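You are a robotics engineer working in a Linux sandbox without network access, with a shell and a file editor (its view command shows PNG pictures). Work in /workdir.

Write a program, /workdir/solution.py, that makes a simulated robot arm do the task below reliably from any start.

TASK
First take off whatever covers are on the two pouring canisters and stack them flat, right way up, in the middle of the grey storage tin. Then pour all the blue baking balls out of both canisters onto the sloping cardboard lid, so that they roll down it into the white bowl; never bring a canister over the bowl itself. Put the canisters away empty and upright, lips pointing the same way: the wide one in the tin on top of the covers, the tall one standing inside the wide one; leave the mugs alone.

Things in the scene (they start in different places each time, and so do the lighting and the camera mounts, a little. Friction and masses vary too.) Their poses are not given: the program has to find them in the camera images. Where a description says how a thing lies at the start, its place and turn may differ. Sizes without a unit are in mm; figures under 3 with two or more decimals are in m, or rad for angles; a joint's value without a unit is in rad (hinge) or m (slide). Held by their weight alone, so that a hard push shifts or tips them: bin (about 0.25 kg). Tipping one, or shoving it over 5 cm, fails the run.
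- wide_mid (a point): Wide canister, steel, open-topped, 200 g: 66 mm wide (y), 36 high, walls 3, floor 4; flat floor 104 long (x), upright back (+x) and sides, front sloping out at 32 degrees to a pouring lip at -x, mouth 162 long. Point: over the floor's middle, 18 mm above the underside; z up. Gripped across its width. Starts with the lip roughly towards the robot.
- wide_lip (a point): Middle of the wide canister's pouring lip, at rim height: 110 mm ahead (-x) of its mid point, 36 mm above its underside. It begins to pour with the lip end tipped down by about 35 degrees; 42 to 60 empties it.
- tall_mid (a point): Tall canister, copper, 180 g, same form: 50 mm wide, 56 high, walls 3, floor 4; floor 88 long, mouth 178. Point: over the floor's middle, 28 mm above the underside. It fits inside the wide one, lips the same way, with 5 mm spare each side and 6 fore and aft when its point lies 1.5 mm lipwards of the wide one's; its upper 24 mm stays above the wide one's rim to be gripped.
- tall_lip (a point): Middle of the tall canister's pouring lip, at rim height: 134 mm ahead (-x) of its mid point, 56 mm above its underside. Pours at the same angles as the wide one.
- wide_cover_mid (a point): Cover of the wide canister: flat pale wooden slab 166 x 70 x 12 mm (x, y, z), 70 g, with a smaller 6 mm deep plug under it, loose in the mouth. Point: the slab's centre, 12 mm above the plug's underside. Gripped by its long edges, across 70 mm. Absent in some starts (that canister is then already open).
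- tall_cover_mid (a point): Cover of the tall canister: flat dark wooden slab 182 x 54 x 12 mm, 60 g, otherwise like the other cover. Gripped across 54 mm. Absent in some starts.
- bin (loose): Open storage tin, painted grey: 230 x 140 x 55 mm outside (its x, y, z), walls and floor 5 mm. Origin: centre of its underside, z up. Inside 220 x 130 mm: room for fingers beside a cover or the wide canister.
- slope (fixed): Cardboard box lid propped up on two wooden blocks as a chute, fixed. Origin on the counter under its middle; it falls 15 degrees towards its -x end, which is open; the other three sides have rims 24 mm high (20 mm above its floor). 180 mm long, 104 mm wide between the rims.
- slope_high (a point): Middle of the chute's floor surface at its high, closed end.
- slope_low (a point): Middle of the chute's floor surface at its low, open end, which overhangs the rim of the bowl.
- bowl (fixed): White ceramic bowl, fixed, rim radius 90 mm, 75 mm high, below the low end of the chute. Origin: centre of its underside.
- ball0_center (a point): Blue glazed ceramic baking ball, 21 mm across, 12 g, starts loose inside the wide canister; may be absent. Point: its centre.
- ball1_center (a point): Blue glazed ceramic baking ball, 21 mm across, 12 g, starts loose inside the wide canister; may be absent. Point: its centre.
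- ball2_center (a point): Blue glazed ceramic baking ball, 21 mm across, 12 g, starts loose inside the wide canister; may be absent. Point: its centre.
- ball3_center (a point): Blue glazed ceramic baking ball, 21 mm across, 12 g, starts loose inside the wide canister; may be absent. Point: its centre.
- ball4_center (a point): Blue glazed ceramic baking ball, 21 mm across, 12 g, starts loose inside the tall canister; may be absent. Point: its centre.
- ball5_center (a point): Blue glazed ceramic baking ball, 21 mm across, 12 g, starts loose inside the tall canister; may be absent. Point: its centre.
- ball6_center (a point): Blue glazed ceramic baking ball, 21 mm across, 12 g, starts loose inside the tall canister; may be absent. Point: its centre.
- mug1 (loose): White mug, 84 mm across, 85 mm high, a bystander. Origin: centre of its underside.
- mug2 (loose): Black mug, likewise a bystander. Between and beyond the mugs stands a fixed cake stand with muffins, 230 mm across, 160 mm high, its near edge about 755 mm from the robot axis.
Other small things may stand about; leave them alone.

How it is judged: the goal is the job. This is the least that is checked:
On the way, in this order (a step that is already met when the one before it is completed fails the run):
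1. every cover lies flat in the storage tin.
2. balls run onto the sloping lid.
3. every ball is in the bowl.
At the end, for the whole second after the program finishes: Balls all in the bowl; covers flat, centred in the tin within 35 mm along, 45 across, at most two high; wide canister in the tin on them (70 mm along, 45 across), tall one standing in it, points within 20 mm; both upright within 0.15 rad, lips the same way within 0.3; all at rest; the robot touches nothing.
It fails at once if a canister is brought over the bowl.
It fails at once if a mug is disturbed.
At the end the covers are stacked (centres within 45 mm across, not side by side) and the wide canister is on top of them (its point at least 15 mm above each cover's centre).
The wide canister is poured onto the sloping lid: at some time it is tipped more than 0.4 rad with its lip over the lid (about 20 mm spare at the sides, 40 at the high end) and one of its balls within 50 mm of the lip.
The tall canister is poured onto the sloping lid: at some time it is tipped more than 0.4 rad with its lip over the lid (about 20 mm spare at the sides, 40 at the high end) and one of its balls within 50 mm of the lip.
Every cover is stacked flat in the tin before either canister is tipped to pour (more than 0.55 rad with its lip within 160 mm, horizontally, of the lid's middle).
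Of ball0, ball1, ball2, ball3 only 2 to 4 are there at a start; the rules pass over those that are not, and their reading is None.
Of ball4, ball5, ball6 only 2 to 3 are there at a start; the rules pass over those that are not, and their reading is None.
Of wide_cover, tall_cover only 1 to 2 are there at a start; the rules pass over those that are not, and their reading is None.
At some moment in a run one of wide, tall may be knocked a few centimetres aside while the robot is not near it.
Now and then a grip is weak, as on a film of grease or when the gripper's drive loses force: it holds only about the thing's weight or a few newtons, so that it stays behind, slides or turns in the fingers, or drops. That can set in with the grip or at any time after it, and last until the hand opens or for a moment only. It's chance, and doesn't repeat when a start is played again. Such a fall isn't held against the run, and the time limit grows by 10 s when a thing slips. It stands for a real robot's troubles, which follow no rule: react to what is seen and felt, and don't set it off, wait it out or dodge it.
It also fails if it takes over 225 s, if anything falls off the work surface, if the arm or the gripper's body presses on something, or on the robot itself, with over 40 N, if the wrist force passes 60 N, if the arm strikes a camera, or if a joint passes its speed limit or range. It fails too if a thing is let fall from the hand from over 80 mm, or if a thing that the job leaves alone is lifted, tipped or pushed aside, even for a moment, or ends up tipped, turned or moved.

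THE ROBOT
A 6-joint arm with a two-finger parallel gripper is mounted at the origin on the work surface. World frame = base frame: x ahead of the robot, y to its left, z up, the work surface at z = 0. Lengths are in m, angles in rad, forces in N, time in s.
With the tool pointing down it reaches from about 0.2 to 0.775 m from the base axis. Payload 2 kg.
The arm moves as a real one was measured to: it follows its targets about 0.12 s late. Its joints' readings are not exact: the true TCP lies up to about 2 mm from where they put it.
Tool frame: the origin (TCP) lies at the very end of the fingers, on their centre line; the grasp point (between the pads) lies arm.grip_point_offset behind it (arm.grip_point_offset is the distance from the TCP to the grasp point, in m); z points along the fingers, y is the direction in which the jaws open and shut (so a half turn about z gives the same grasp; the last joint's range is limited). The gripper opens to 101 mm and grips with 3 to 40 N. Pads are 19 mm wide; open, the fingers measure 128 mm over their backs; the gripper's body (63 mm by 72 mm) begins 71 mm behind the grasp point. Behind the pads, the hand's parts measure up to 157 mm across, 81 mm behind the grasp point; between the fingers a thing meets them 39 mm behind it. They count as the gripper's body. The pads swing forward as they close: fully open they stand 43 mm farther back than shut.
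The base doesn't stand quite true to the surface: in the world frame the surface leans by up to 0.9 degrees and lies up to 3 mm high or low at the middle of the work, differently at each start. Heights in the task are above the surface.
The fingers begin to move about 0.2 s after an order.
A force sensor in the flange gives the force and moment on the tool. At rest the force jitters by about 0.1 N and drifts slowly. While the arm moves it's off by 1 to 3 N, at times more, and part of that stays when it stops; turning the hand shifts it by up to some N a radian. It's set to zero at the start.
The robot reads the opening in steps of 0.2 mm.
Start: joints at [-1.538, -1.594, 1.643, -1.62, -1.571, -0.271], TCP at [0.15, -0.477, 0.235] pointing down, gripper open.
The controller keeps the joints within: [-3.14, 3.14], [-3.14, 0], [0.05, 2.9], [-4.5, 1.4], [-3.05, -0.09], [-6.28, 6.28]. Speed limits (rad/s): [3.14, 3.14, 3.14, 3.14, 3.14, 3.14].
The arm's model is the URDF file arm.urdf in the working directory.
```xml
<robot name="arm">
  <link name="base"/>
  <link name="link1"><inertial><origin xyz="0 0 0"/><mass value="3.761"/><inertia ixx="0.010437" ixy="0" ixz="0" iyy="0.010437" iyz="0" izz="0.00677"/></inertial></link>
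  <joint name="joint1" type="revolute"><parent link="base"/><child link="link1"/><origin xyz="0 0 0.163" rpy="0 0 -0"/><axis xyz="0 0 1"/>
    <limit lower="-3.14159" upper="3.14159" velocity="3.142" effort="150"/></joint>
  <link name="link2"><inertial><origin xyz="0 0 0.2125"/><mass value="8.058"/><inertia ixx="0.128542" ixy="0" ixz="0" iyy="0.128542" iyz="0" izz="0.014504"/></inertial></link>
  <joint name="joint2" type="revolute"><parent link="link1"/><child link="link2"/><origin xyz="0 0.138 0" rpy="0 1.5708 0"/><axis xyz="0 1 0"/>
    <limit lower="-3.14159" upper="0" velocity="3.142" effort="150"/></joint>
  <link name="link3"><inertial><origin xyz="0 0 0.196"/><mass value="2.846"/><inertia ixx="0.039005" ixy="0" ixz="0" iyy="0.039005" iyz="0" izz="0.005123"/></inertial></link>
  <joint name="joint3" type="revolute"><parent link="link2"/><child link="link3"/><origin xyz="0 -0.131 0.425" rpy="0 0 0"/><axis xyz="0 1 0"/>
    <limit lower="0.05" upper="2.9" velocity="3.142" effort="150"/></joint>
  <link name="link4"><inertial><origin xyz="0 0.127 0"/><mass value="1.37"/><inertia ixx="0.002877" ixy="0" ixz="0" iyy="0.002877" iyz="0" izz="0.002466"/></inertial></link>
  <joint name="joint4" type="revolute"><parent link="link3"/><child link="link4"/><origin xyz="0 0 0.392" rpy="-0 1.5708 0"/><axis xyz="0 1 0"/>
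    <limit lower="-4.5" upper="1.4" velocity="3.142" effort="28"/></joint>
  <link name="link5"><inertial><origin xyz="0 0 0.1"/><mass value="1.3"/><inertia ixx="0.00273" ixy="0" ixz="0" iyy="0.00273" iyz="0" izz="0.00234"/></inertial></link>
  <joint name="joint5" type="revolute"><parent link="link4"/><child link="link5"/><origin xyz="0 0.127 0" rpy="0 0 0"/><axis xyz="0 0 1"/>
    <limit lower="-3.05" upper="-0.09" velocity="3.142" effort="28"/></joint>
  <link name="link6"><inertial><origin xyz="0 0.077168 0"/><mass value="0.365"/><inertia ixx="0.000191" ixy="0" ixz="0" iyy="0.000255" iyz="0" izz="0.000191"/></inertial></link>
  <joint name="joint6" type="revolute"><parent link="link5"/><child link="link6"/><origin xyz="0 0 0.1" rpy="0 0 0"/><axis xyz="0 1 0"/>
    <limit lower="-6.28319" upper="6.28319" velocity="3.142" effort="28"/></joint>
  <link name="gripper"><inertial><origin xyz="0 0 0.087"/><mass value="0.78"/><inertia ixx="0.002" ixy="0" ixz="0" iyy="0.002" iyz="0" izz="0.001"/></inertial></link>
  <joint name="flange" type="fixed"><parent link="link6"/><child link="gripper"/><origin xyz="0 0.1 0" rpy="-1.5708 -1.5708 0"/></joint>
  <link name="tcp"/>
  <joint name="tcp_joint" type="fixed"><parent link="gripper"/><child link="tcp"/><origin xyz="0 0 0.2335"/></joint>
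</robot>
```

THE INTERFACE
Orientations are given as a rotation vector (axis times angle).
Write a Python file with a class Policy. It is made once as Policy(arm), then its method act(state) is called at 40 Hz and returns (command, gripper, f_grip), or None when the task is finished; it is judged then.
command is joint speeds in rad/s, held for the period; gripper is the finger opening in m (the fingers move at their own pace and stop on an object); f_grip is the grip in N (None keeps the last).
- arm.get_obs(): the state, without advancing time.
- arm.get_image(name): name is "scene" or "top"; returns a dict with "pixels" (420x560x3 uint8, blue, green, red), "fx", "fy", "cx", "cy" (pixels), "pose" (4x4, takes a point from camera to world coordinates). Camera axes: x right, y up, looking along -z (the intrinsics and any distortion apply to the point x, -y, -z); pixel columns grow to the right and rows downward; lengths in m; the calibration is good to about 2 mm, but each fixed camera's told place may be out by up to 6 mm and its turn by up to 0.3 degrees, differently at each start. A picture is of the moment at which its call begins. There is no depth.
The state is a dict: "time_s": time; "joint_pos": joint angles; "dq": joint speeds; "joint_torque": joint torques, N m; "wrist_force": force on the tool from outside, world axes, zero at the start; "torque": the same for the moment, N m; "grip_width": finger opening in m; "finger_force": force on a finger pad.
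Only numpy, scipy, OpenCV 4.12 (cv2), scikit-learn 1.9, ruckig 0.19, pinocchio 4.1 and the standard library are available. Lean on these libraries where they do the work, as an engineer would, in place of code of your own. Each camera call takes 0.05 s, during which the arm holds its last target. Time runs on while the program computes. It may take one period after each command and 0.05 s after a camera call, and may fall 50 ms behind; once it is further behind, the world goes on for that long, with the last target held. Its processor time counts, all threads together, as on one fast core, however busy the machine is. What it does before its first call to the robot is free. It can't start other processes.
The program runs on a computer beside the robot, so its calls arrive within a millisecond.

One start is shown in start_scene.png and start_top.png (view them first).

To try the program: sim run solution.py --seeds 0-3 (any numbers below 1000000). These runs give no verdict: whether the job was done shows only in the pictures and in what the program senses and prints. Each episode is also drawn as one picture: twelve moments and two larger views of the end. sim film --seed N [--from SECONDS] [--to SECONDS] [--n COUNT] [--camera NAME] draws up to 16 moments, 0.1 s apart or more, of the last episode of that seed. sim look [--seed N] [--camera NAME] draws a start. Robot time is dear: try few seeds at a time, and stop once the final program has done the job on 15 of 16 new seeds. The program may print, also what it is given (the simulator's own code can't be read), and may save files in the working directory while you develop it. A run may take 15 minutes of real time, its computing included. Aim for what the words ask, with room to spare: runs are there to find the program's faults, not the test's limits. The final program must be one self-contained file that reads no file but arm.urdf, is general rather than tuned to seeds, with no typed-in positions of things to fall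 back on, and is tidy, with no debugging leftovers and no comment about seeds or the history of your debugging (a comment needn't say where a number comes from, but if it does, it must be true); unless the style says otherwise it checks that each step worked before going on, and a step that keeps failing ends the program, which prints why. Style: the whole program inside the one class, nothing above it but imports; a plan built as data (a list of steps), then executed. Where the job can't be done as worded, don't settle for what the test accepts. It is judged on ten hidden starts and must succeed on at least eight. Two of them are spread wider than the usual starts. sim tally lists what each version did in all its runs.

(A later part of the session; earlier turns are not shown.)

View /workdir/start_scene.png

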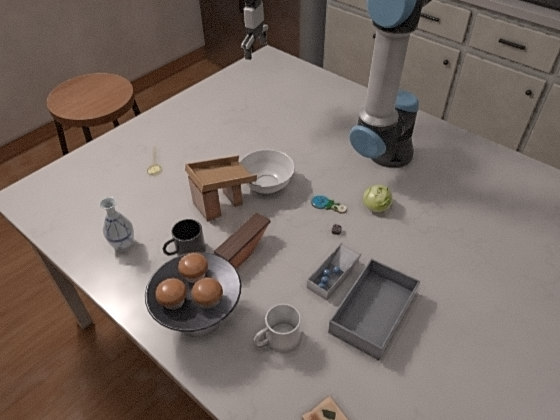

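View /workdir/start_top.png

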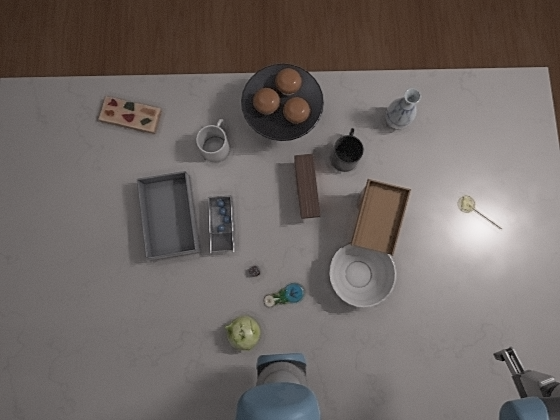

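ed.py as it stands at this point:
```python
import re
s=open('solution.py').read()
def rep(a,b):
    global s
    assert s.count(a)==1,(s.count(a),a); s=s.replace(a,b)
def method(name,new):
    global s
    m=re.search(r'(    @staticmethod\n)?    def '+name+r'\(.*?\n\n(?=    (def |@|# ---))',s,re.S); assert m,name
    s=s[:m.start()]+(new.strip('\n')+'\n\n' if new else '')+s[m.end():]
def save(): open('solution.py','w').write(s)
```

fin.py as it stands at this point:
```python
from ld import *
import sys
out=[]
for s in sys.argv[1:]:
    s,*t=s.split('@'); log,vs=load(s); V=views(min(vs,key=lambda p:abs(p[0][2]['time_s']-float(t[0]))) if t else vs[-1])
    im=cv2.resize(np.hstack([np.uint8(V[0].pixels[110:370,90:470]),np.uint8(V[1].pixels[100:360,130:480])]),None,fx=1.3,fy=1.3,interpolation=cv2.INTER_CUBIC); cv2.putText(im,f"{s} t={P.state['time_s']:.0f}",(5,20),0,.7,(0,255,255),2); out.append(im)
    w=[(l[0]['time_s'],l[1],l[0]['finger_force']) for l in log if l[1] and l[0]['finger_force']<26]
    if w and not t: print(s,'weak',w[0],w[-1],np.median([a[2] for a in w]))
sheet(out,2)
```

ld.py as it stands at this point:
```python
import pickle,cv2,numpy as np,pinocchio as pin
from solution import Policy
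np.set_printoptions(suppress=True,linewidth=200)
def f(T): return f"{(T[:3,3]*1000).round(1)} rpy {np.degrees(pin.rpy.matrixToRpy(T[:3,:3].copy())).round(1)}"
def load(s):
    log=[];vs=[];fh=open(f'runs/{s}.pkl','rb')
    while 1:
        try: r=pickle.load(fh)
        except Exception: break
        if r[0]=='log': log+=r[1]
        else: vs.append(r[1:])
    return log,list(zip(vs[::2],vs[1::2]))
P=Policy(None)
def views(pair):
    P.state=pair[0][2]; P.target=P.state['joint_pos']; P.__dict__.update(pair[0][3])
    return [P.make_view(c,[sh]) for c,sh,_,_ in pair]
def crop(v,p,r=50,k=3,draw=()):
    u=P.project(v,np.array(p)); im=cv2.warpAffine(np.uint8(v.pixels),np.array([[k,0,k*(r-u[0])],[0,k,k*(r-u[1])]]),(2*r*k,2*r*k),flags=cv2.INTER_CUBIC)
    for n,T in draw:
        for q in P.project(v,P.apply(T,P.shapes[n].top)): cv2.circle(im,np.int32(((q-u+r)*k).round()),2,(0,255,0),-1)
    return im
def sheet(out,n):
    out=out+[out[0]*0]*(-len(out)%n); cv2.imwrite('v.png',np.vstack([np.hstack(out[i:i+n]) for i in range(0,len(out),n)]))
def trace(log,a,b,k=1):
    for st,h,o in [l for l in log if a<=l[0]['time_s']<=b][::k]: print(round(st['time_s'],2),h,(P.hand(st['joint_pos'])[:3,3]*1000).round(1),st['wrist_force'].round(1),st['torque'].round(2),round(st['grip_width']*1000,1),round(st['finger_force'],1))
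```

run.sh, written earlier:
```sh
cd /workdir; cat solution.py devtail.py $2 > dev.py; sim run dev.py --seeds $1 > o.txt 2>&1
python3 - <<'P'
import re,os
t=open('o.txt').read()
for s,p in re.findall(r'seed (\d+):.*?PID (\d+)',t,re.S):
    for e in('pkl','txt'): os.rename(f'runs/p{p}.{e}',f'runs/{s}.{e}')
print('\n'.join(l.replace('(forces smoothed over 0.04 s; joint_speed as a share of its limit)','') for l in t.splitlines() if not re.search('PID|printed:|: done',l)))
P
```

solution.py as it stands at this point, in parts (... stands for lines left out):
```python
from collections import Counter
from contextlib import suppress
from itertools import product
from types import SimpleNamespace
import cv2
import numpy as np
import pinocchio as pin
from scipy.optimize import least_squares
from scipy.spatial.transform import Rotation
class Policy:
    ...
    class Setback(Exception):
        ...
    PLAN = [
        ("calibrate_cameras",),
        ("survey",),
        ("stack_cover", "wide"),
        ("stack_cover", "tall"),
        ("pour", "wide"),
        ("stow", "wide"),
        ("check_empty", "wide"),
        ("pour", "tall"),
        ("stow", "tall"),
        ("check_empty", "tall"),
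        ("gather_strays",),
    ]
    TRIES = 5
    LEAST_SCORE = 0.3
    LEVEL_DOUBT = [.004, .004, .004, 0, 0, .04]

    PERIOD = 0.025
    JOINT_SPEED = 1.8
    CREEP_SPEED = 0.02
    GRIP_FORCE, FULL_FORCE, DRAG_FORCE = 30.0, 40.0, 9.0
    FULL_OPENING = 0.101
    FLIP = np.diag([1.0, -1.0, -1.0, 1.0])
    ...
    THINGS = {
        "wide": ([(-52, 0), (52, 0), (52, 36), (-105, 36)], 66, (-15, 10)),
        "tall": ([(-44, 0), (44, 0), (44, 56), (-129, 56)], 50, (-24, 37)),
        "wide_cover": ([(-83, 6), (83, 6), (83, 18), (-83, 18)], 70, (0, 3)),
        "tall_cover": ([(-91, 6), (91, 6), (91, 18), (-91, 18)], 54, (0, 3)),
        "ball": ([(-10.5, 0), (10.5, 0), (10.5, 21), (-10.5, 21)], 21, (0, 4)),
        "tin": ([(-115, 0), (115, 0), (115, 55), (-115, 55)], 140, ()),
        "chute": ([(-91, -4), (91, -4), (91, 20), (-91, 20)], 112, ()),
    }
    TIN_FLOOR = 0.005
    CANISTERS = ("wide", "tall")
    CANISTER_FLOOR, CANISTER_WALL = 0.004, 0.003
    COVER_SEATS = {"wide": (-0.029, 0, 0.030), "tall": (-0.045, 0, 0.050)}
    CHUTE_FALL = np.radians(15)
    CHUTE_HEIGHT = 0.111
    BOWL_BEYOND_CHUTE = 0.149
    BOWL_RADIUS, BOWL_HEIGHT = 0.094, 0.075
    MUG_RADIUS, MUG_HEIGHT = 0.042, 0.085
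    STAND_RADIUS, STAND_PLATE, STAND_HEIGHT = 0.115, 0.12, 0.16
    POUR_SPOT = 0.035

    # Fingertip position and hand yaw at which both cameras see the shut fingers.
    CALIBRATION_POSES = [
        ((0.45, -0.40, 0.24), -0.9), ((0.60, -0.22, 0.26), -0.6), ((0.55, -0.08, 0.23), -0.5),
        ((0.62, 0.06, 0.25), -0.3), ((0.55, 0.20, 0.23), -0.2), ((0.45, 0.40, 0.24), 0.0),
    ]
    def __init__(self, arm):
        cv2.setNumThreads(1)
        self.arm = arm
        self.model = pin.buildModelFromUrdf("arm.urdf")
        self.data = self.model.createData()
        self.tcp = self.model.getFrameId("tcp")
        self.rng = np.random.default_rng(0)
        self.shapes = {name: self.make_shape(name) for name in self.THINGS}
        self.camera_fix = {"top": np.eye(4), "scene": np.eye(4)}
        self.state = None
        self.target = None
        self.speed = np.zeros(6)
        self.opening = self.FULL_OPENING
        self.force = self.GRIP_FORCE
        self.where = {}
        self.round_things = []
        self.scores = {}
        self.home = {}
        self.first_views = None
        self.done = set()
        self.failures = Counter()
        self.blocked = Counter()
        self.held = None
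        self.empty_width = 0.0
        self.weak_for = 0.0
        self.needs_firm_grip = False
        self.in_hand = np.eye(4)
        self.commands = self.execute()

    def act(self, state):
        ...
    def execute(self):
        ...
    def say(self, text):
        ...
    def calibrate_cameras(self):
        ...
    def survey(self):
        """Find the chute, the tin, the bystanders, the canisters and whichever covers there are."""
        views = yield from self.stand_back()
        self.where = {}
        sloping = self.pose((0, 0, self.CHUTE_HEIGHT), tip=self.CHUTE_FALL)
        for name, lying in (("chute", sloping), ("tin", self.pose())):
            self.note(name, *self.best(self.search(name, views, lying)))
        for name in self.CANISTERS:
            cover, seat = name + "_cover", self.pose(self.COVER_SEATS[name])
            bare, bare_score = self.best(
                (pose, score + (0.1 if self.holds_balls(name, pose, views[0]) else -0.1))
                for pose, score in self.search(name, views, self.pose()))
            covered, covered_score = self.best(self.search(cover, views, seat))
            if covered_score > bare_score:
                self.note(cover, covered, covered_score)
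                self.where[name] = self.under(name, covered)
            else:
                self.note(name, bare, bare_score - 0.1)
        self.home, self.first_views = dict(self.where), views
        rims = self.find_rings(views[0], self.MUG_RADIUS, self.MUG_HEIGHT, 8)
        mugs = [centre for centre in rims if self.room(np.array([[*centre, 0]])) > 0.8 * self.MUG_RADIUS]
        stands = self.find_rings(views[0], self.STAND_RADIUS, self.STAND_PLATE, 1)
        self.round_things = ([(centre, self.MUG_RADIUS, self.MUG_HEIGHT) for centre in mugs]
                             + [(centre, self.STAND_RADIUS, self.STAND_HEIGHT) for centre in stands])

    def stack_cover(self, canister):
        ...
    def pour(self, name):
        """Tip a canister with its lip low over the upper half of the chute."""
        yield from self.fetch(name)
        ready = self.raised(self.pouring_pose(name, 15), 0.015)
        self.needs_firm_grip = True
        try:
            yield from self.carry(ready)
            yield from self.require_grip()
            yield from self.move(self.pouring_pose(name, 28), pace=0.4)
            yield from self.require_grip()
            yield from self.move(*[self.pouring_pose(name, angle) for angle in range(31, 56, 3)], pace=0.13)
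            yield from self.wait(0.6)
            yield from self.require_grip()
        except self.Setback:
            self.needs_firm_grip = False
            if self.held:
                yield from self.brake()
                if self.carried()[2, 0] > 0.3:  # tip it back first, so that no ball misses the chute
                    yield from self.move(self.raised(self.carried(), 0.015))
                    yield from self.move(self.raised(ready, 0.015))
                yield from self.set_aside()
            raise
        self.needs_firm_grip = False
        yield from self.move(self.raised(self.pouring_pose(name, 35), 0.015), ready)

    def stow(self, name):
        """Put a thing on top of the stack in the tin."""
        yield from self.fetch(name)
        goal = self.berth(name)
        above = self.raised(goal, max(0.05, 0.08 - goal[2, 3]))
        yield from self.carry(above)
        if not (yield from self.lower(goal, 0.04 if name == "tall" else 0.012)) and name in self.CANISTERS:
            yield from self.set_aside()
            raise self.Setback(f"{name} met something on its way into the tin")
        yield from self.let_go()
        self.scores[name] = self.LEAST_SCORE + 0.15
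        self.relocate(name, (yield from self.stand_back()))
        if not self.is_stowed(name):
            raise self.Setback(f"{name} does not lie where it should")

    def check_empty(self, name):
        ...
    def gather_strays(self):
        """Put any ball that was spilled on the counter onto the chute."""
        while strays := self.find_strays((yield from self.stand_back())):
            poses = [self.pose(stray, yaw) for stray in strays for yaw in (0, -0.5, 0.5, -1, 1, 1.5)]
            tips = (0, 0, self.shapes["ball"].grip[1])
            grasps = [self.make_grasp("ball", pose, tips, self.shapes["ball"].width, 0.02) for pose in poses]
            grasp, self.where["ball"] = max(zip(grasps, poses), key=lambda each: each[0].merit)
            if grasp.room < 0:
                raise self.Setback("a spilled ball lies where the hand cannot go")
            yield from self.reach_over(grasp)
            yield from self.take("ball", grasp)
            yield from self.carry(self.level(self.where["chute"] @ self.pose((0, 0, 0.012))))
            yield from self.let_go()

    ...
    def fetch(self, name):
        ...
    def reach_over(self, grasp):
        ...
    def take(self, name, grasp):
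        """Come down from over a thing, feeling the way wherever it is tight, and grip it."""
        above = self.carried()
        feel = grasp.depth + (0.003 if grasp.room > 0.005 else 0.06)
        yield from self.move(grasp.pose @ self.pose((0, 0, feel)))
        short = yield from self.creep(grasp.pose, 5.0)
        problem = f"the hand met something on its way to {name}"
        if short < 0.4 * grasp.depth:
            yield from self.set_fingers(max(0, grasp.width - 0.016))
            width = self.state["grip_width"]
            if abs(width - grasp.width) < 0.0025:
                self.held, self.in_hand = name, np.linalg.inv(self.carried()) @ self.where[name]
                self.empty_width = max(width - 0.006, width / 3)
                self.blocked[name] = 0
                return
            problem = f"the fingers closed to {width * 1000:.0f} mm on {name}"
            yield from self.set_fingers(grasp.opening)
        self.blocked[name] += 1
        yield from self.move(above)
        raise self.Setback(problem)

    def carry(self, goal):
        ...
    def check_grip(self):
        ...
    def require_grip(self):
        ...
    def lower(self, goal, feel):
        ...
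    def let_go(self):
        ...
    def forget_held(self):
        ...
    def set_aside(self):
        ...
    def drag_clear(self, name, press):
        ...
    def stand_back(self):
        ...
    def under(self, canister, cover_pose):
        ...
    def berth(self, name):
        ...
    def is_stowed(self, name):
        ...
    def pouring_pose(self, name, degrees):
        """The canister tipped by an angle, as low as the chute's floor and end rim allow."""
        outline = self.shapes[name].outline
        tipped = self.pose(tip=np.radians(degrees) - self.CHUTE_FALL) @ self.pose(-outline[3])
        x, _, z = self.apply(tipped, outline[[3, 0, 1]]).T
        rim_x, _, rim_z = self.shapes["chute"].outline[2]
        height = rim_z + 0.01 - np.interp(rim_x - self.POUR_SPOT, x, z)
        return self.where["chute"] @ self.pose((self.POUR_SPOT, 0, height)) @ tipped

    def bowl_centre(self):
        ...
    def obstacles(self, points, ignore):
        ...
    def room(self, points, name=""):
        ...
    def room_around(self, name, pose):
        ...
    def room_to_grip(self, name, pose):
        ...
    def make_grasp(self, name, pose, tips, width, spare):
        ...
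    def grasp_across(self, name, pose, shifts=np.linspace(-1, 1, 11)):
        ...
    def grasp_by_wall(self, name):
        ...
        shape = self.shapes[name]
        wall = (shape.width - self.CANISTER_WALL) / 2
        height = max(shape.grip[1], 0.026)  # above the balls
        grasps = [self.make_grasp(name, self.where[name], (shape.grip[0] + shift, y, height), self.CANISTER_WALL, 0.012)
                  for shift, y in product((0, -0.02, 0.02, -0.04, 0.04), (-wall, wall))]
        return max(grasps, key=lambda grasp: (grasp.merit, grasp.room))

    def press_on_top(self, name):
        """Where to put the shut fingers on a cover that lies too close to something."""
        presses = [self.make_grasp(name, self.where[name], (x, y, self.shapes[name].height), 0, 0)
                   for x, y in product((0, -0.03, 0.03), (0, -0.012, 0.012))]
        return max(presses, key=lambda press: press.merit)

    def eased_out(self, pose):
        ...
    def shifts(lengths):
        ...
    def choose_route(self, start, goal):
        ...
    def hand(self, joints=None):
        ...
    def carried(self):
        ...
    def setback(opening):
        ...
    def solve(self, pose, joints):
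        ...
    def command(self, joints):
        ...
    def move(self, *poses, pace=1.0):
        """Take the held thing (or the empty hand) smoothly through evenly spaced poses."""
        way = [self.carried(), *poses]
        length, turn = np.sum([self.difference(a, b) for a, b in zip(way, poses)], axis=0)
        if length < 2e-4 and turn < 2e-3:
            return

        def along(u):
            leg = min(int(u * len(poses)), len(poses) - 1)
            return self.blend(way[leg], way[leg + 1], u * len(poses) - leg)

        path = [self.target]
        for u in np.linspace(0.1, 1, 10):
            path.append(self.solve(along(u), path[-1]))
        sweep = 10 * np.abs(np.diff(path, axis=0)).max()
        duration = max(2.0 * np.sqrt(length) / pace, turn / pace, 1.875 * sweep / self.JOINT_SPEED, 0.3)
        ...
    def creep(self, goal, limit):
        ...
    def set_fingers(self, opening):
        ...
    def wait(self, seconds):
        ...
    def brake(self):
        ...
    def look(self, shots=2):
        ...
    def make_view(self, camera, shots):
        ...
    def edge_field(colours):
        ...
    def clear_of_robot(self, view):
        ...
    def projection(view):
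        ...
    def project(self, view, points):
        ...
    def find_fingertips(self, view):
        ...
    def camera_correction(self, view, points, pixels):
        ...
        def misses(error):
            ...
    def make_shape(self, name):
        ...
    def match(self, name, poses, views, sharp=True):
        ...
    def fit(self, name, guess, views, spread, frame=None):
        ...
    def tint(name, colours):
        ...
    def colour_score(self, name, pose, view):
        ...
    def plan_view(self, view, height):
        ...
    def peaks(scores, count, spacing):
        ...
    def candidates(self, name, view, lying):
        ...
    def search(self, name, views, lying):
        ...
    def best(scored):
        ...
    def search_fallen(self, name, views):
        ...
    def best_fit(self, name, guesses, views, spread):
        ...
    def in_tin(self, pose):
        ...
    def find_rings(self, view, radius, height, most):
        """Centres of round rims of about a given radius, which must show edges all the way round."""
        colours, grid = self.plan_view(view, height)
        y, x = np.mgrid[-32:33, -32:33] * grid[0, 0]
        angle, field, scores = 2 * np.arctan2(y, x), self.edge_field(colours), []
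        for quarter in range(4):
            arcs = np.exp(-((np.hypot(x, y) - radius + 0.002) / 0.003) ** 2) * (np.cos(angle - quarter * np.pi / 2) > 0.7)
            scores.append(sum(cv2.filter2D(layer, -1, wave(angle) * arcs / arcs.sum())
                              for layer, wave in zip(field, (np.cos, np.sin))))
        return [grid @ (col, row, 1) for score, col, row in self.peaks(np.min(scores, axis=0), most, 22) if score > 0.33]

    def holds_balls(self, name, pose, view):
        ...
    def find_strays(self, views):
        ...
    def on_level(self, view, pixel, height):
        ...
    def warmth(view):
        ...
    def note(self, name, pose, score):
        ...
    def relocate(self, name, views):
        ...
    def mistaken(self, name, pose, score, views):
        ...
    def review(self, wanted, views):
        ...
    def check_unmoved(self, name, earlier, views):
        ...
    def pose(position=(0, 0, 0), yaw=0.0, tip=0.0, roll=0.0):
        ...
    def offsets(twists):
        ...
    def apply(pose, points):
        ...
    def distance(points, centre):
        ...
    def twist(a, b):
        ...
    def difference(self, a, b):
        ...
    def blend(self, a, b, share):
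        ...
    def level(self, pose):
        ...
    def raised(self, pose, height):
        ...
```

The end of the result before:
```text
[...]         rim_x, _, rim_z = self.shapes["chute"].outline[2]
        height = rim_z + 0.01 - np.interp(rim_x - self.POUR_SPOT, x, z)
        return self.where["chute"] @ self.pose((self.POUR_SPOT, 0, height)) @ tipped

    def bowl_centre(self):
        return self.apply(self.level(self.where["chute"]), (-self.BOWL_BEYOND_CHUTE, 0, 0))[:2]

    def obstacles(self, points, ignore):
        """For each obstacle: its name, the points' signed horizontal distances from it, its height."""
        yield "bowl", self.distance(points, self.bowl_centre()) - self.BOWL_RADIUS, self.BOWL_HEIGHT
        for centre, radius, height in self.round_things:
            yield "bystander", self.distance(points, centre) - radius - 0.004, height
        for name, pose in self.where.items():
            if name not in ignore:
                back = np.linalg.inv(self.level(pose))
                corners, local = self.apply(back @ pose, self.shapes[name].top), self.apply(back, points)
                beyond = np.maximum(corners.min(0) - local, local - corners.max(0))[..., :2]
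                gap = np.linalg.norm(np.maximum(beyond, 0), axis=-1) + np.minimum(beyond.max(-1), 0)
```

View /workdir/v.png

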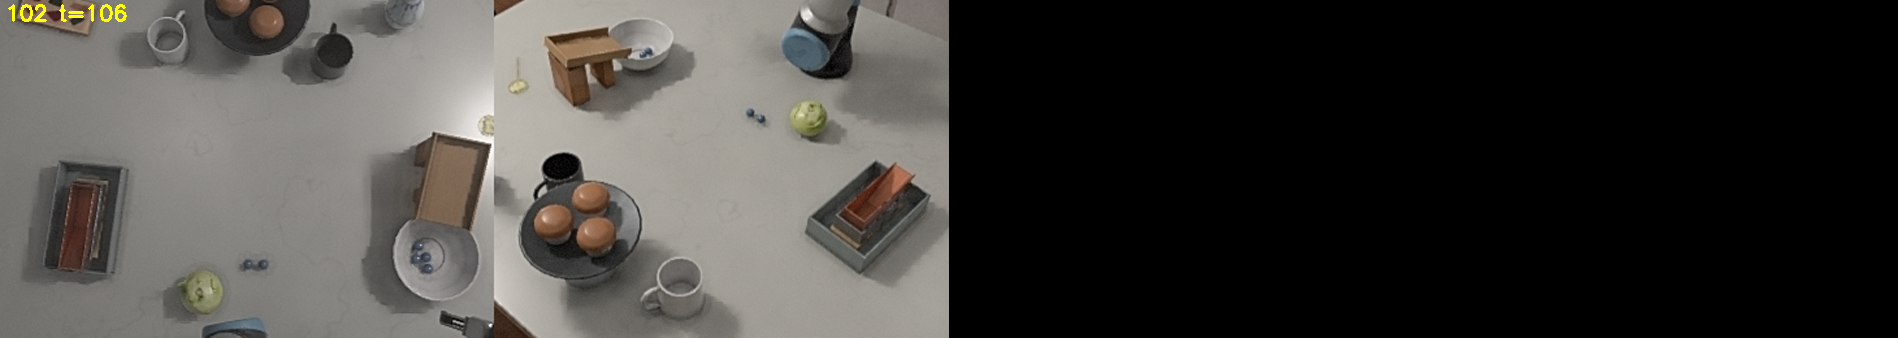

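```bash
cd /workdir; cat > e9.py <<'E'
from ed import *
import ed
a=ed.s.index("            poses = [self.pose(stray"); b=ed.s.index("            if grasp.room < 0:\n")
rep(ed.s[a:b],'            grasp, self.where["ball"] = self.grasp_ball(np.array(strays))\n')
rep("    def press_on_top(",'''    def grasp_ball(self, strays):
        """Grip and pose of the spilled ball that the fingers can best get round."""
        shape, options = self.shapes["ball"], []
        for stray, yaw in product(strays, (0, -0.5, 0.5, -1, 1, 1.5)):
            pose = self.pose(stray, yaw)
            grasp = self.make_grasp("ball", pose, (0, 0, shape.grip[1]), shape.width, 0.02)
            fingers = self.apply(pose, [(0, -0.03, 0), (0, 0.03, 0)])
            to_balls = min(self.distance(strays, finger[:2]).min() for finger in fingers) - shape.width
            options.append((min(grasp.room, to_balls, 0.006), grasp, pose))
        return max(options, key=lambda option: option[0])[1:]

    def press_on_top(''')
rep("self.scores[name] = self.LEAST_SCORE + 0.15","self.scores[name] = self.STOWED_SCORE")
rep("    LEAST_SCORE = 0.3\n","\n    # Scores of a fit run from 0 to 1: the least believed, and that expected of a thing in the tin.\n    LEAST_SCORE, STOWED_SCORE = 0.3, 0.45\n")
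a=ed.s.index("        self.where = {}\n        self.round"); b=ed.s.index("        self.commands = ")
rep(ed.s[a:b],'''
        self.where = {}  # each thing's latest pose
        self.scores = {}  # and how well it fitted there
        self.home = {}  # the poses at the survey
        self.first_views = None
        self.round_things = []  # bystanders, as (centre, radius, height)

        self.held = None
        self.in_hand = np.eye(4)  # the held thing's pose in the hand frame
        self.empty_width = 0.0  # an opening below this means that it is gone
        self.weak_for = 0.0
        self.needs_firm_grip = False

        self.done = set()
        self.failures = Counter()  # by step
        self.blocked = Counter()  # failed grips in a row, by thing
''')
rep('''            arcs = np.exp(-((np.hypot(x, y) - radius + 0.002) / 0.003) ** 2) * (np''','''            arcs = ring * (np''')
rep("        for quarter in range(4):\n","        ring = np.exp(-((np.hypot(x, y) - radius + 0.002) / 0.003) ** 2)\n        for quarter in range(4):\n")
rep("        return [grid @ (col, row, 1) for score, col, row in self.peaks(np.min(scores, axis=0), most, 22) if","        peaks = self.peaks(np.min(scores, axis=0), most, 22)\n        return [grid @ (col, row, 1) for score, col, row in peaks if")
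save()
E
python3 e9.py; bash run.sh 102 inj2.py; tail -n 4 runs/102.txt; python3 fin.py 102
```

View /workdir/v.png

```text
seed 102: ran (122.81 s, 3.01 s of it while the program computed)
  peaks : {'wrist_N': 17.33, 'joint_speed': 0.55}
      60.9 s  INJECT spill
      88.5 s  gather_strays: the fingers closed to 18 mm on ball
      96.3 s  gather_strays: the fingers closed to 18 mm on ball
     104.1 s  gather_strays: the fingers closed to 18 mm on ball
     112.5 s  gather_strays: the fingers closed to 18 mm on ball
     121.3 s  gather_strays: the fingers closed to 18 mm on ball
     121.5 s  giving up: gather_strays failed 5 times
seed 102 drawn, picture: /workdir/pics/film_59_102.png
1 run
 112.5 ## gather_strays: the fingers closed to 18 mm on ball
 117.2 grasp ball [0.  0.  2.4] rpy [ 0. -0.  0.] 0.041 0.0594
 121.3 ## gather_strays: the fingers closed to 18 mm on ball
 121.5 ## giving up: gather_strays failed 5 times
```

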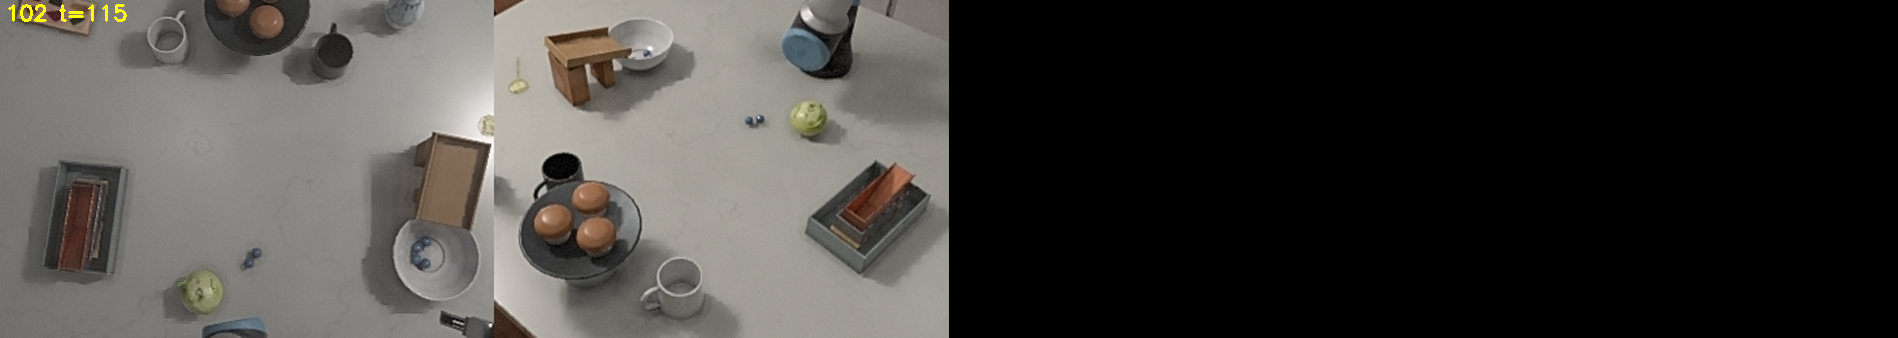

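```bash
cd /workdir; python3 - <<'E'
from ed import *
rep("            if abs(width - grasp.width) < 0.0025:\n","            slack = 0.005 if name == \"ball\" else 0.0025  # a ball sinks into the pads\n            if abs(width - grasp.width) < slack:\n")
save()
E
bash run.sh 102 inj2.py; tail -n 4 runs/102.txt; python3 fin.py 102
```

View /workdir/v.png

```text
seed 102: ran (110.22 s, 3.35 s of it while the program computed)
  peaks : {'wrist_N': 14.24, 'joint_speed': 0.55}
      60.9 s  INJECT spill
seed 102 drawn, picture: /workdir/pics/film_60_102.png
1 run
  82.4 ## check_empty tall: done
  84.5 grasp ball [0.  0.  2.4] rpy [ 0. -0.  0.] 0.041 0.0474
  96.5 grasp ball [ 0.  -0.   2.4] rpy [ 0. -0.  0.] 0.041 0.0019
 108.7 ## gather_strays: done
```

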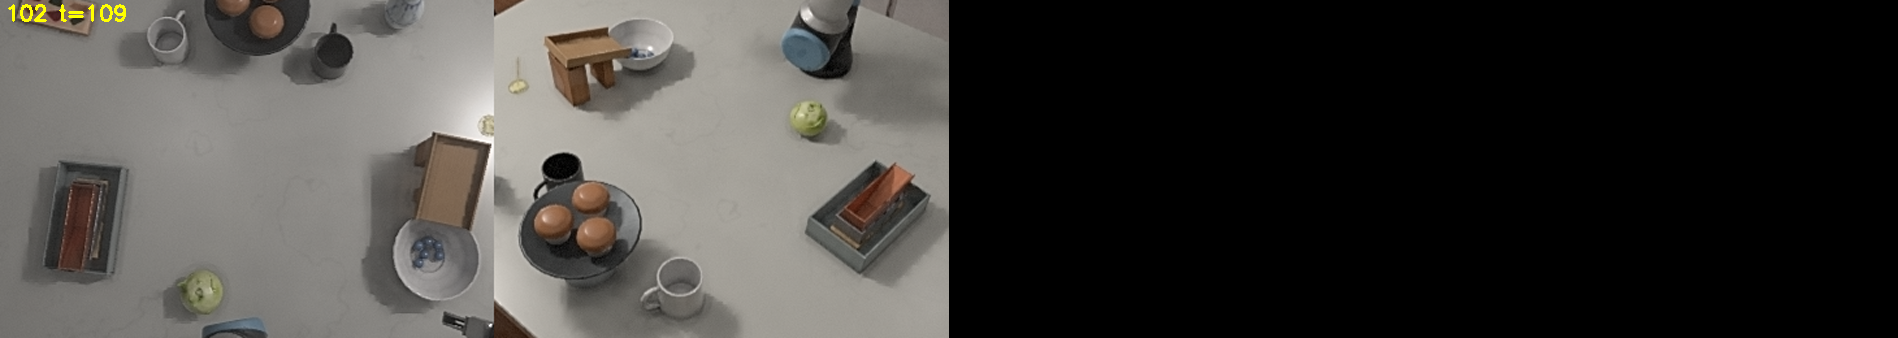

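```bash
cd /workdir; cat > ends.py <<'E'
import sys,glob,os,cv2,numpy as np
out=[]
for s in range(int(sys.argv[1]),int(sys.argv[2])+1):
    im=cv2.imread(max(glob.glob(f'pics/film_*_{s}.png'),key=os.path.getmtime))
    a,b=im[0:225,0:300],im[450:675,900:1200]; d=cv2.convertScaleAbs(cv2.absdiff(a,b),alpha=4)
    t=np.hstack([im[740:1080,80:520],im[760:1100,680:1130],cv2.resize(d[20:,30:270],(400,340))]); cv2.putText(t,str(s),(5,22),0,.8,(0,255,255),2); out.append(cv2.resize(t,None,fx=.77,fy=.77,interpolation=cv2.INTER_CUBIC))
out+=[out[0]*0]*(len(out)%2); cv2.imwrite('v.png',np.vstack([np.hstack(out[i:i+2]) for i in range(0,len(out),2)]))
E
for r in 200-203 204-207; do sim run solution.py --seeds $r > f$r.txt; grep -vE "printed|drawn" f$r.txt | awk '!/: done/||/gather/' | sed 's/(forces.*limit)//'; done; python3 ends.py 200 207
```

View /workdir/v.png

```text
seed 200: ran (80.13 s, 4.08 s of it while the program computed)
  peaks : {'wrist_N': 16.05, 'joint_speed': 0.47}
      78.6 s  gather_strays: done
seed 201: ran (93.57 s, 4.47 s of it while the program computed)
  peaks : {'wrist_N': 15.03, 'joint_speed': 0.5}
      92.1 s  gather_strays: done
seed 202: ran (82.65 s, 4.6 s of it while the program computed)
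  peaks : {'wrist_N': 20.67, 'joint_speed': 0.5}
      28.1 s  pour wide: wide has moved
      81.2 s  gather_strays: done
seed 203: ran (96.28 s, 6.63 s of it while the program computed)
  peaks : {'wrist_N': 17.52, 'joint_speed': 0.48}
      94.8 s  gather_strays: done
4 run
seed 204: ran (94.46 s, 4.63 s of it while the program computed)
  peaks : {'wrist_N': 11.06, 'joint_speed': 0.5}
      93.0 s  gather_strays: done
seed 205: ran (95.3 s, 6.0 s of it while the program computed)
  peaks : {'wrist_N': 15.12, 'joint_speed': 0.48}
      93.8 s  gather_strays: done
seed 206: ran (79.45 s, 4.75 s of it while the program computed)
  peaks : {'wrist_N': 11.39, 'joint_speed': 0.51}
      78.0 s  gather_strays: done
seed 207: stopped at 96.27 s: the arm or the gripper's body pressed on something with over 40 N (96.27 s, 4.53 s of it while the program computed)
  peaks : {'wrist_N': 47.42, 'joint_speed': 0.58}
4 run
```

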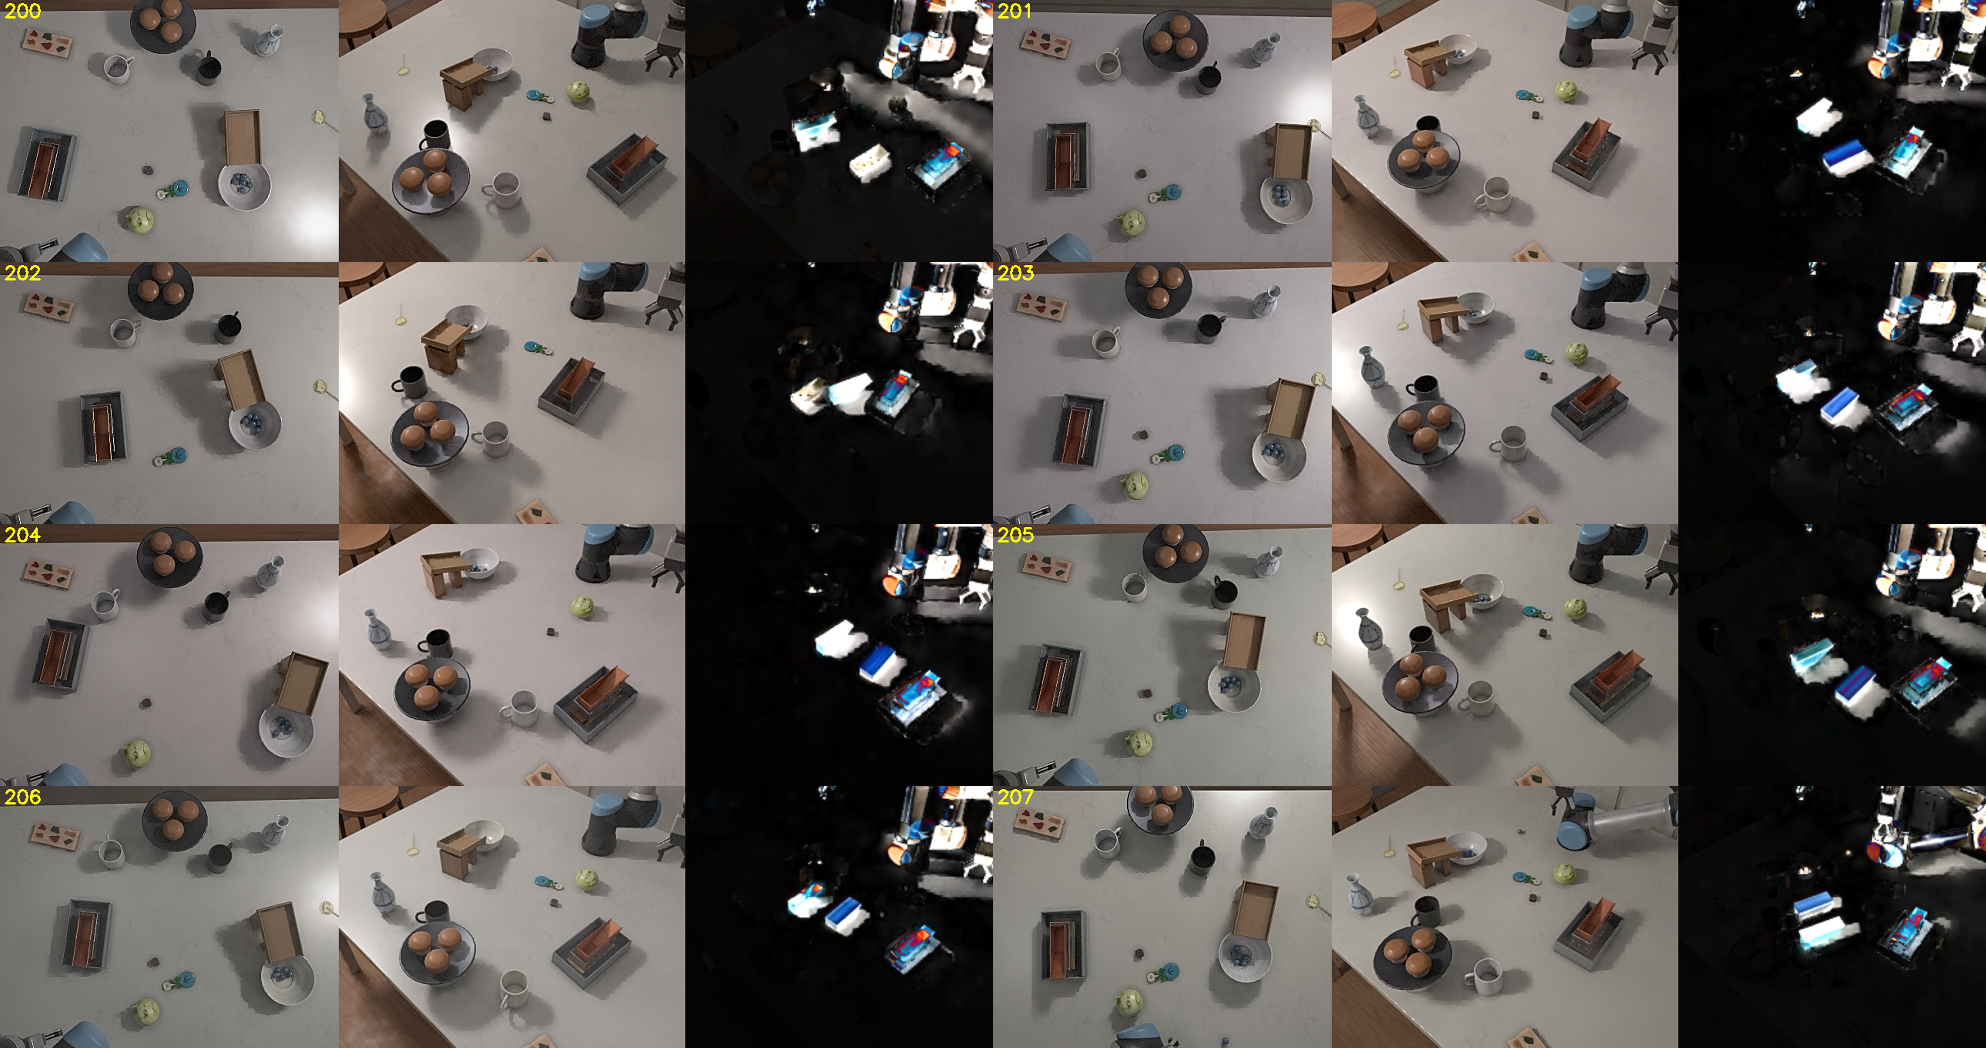

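```bash
cd /workdir; sed -n '/seed 207:/,$p' f204-207.txt | head -16; sim film --seed 207 --from 50 --to 86 --n 16 --camera top
```

```text
seed 207: stopped at 96.27 s: the arm or the gripper's body pressed on something with over 40 N (96.27 s, 4.53 s of it while the program computed)
  peaks (forces smoothed over 0.04 s; joint_speed as a share of its limit): {'wrist_N': 47.42, 'joint_speed': 0.58}
  printed:
       8.0 s  calibrate_cameras: done
      10.0 s  survey: done
      25.8 s  stack_cover wide: done
      39.5 s  stack_cover tall: done
      57.1 s  pour wide: done
      65.5 s  stow wide: done
      65.9 s  check_empty wide: done
      82.0 s  pour tall: done
      91.6 s  stow tall: done
      92.0 s  check_empty tall: done
seed 204 drawn, picture: /workdir/pics/film_68_204.png
seed 205 drawn, picture: /workdir/pics/film_68_205.png
seed 206 drawn, picture: /workdir/pics/film_68_206.png
picture: /workdir/pics/part_0_207.png
```

```bash
cd /workdir; sim film --seed 207 --from 52.2 --to 54.45 --n 16 --camera top;  sim film --seed 207 --from 77.1 --to 79.35 --n 16 --camera top; python3 - <<'E'
import cv2,glob,numpy as np
out=[]
for f in sorted(glob.glob('pics/part_*_207.png'))[1:]:
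    im=cv2.imread(f); h,w=im.shape[0]//4,im.shape[1]//4; print(im.shape)
    out+=[cv2.resize(im[i*h+int(.38*h):(i+1)*h,j*w+int(.52*w):j*w+int(.8*w)],(240,400),interpolation=cv2.INTER_CUBIC) for i in range(4) for j in range(4)]
cv2.imwrite('v.png',np.vstack([np.hstack(out[i:i+8]) for i in range(0,32,8)]))
E
```

View /workdir/v.png

```text
picture: /workdir/pics/part_1_207.png
picture: /workdir/pics/part_2_207.png
(900, 1200, 3)
(900, 1200, 3)
```

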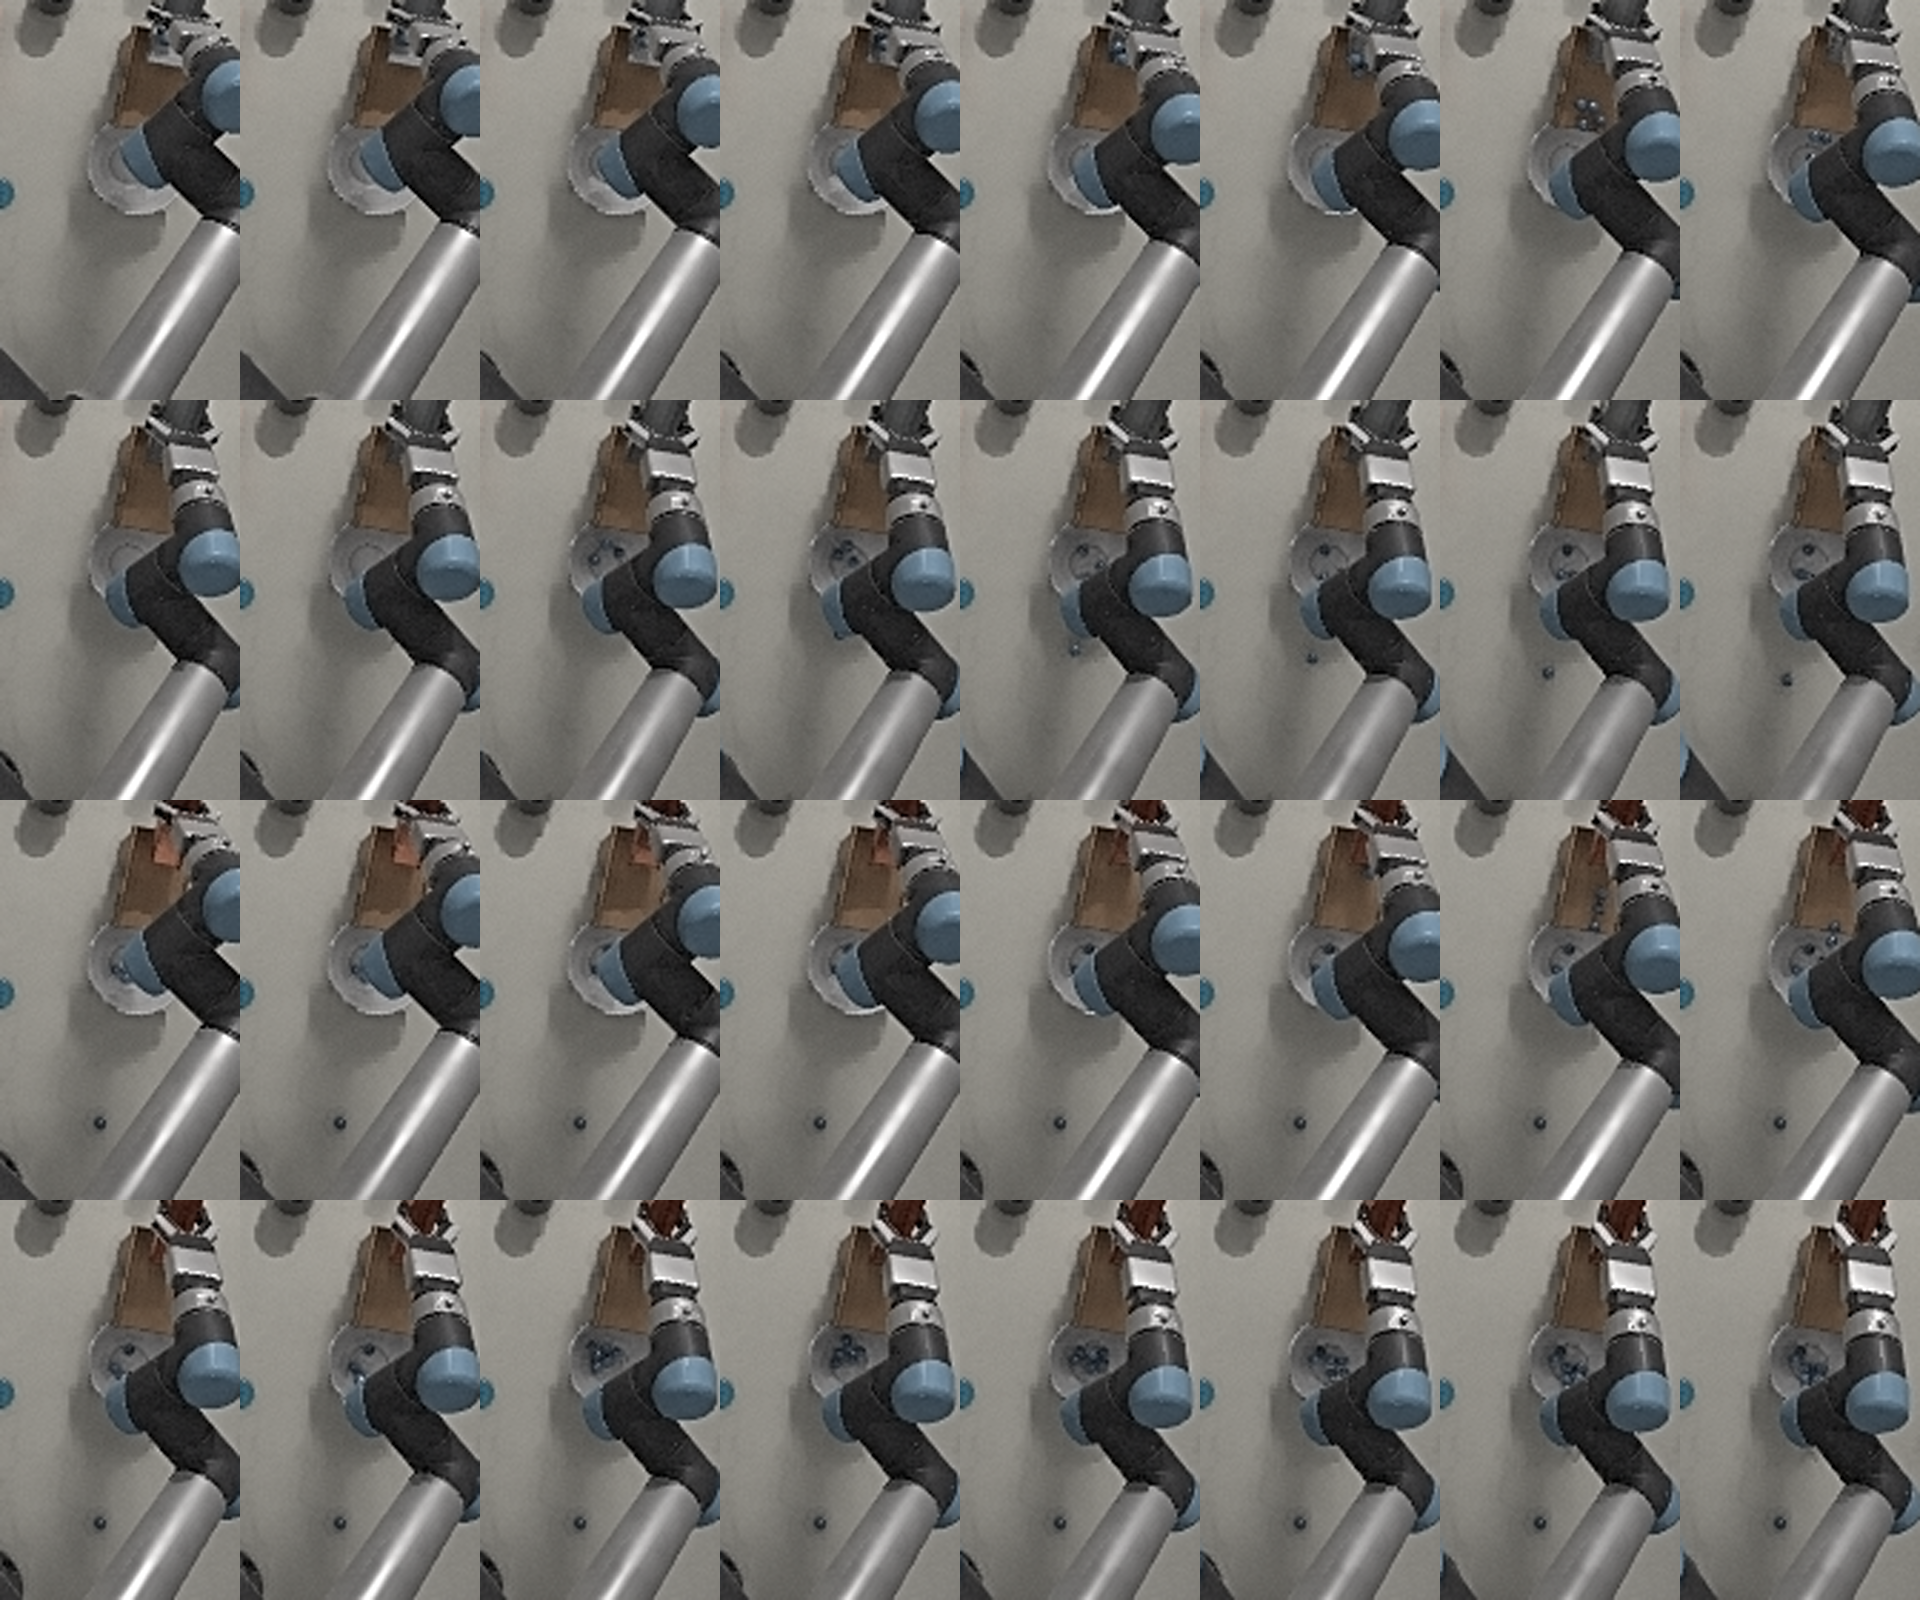

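```bash
cd /workdir; python3 - <<'E'
from ed import *
rep("POUR_SPOT = 0.035","POUR_SPOT = 0.012  # the lip's place uphill of the chute's middle")
rep("rim_z + 0.01 -","rim_z + 0.007 -")
rep("low over the upper half of the chute","low over the chute")
rep("self.pouring_pose(name, 28), pace=0.4","self.pouring_pose(name, 30), pace=0.3")
rep("""            yield from self.move(*[self.pouring_pose(name, angle) for angle in range(31, 56, 3)], pace=0.13)
            yield from self.wait(0.6)
""","""            # Slowly while the balls start to roll: fast ones can run out of the bowl's far side.
            yield from self.move(*[self.pouring_pose(name, angle) for angle in (33, 36, 39, 42)], pace=0.03)
            yield from self.move(*[self.pouring_pose(name, angle) for angle in (46, 50, 54)], pace=0.15)
            yield from self.wait(0.4)
""")
rep("""        def along(u):
            leg = min(int(u * len(poses)), len(poses) - 1)
            return self.blend(way[leg], way[leg + 1], u * len(poses) - leg)
""","""        # Where the straight line would pass close to the robot's base, swing round it instead.
        ends = np.array([complex(*pose[:2, 3]) for pose in (way[0], way[-1])])
        swing = np.abs(np.linspace(*ends)).min() < min(0.32, *np.abs(ends)) - 0.01

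        def along(u):
            leg = min(int(u * len(poses)), len(poses) - 1)
            pose = self.blend(way[leg], way[leg + 1], u * len(poses) - leg)
            if swing:
                radius, bearing = (np.interp(u, (0, 1), part(ends)) for part in (np.abs, np.angle))
                pose[:2, 3] = radius * np.cos(bearing), radius * np.sin(bearing)
            return pose
""")
save()
E
python3 - <<'E'
from ld import *
P.target=np.array([.7,-1.8,2,-1.8,-1.57,.4]); P.state={}
for g in (P.pose((.2,.36,.23),.3),P.pose((.08,-.22,.19)),P.pose((.2,-.36,.23),-.3),P.pose((.6,.2,.19))):
    r=[];v=0
    for c in P.move(g): P.target=P.target+c*.025; r.append(np.hypot(*P.carried()[:2,3])); v=max(v,abs(c).max())
    print(len(r)/40,round(min(r),3),round(v,2),P.target.round(2))
E
sim run solution.py --seeds 207 | grep -v peaks
```

```text
0.525 0.412 0.71 [ 0.73 -1.81  1.84 -1.6  -1.57  0.43]
2.9 0.234 1.64 [-1.83 -2.34  2.2  -1.43 -1.57 -1.83]
1.1 0.234 1.26 [-1.4  -1.81  1.84 -1.6  -1.57 -1.1 ]
2.0 0.372 1.74 [ 0.11 -1.26  1.38 -1.68 -1.57  0.11]
seed 207: ran (106.21 s, 4.73 s of it while the program computed)
  printed:
       8.0 s  calibrate_cameras: done
      10.0 s  survey: done
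      25.5 s  stack_cover wide: done
      39.9 s  stack_cover tall: done
      62.6 s  pour wide: done
      72.3 s  stow wide: done
      72.7 s  check_empty wide: done
      93.5 s  pour tall: done
     103.9 s  stow tall: done
     104.3 s  check_empty tall: done
     104.7 s  gather_strays: done
seed 207 drawn, picture: /workdir/pics/film_69_207.png
1 run
```

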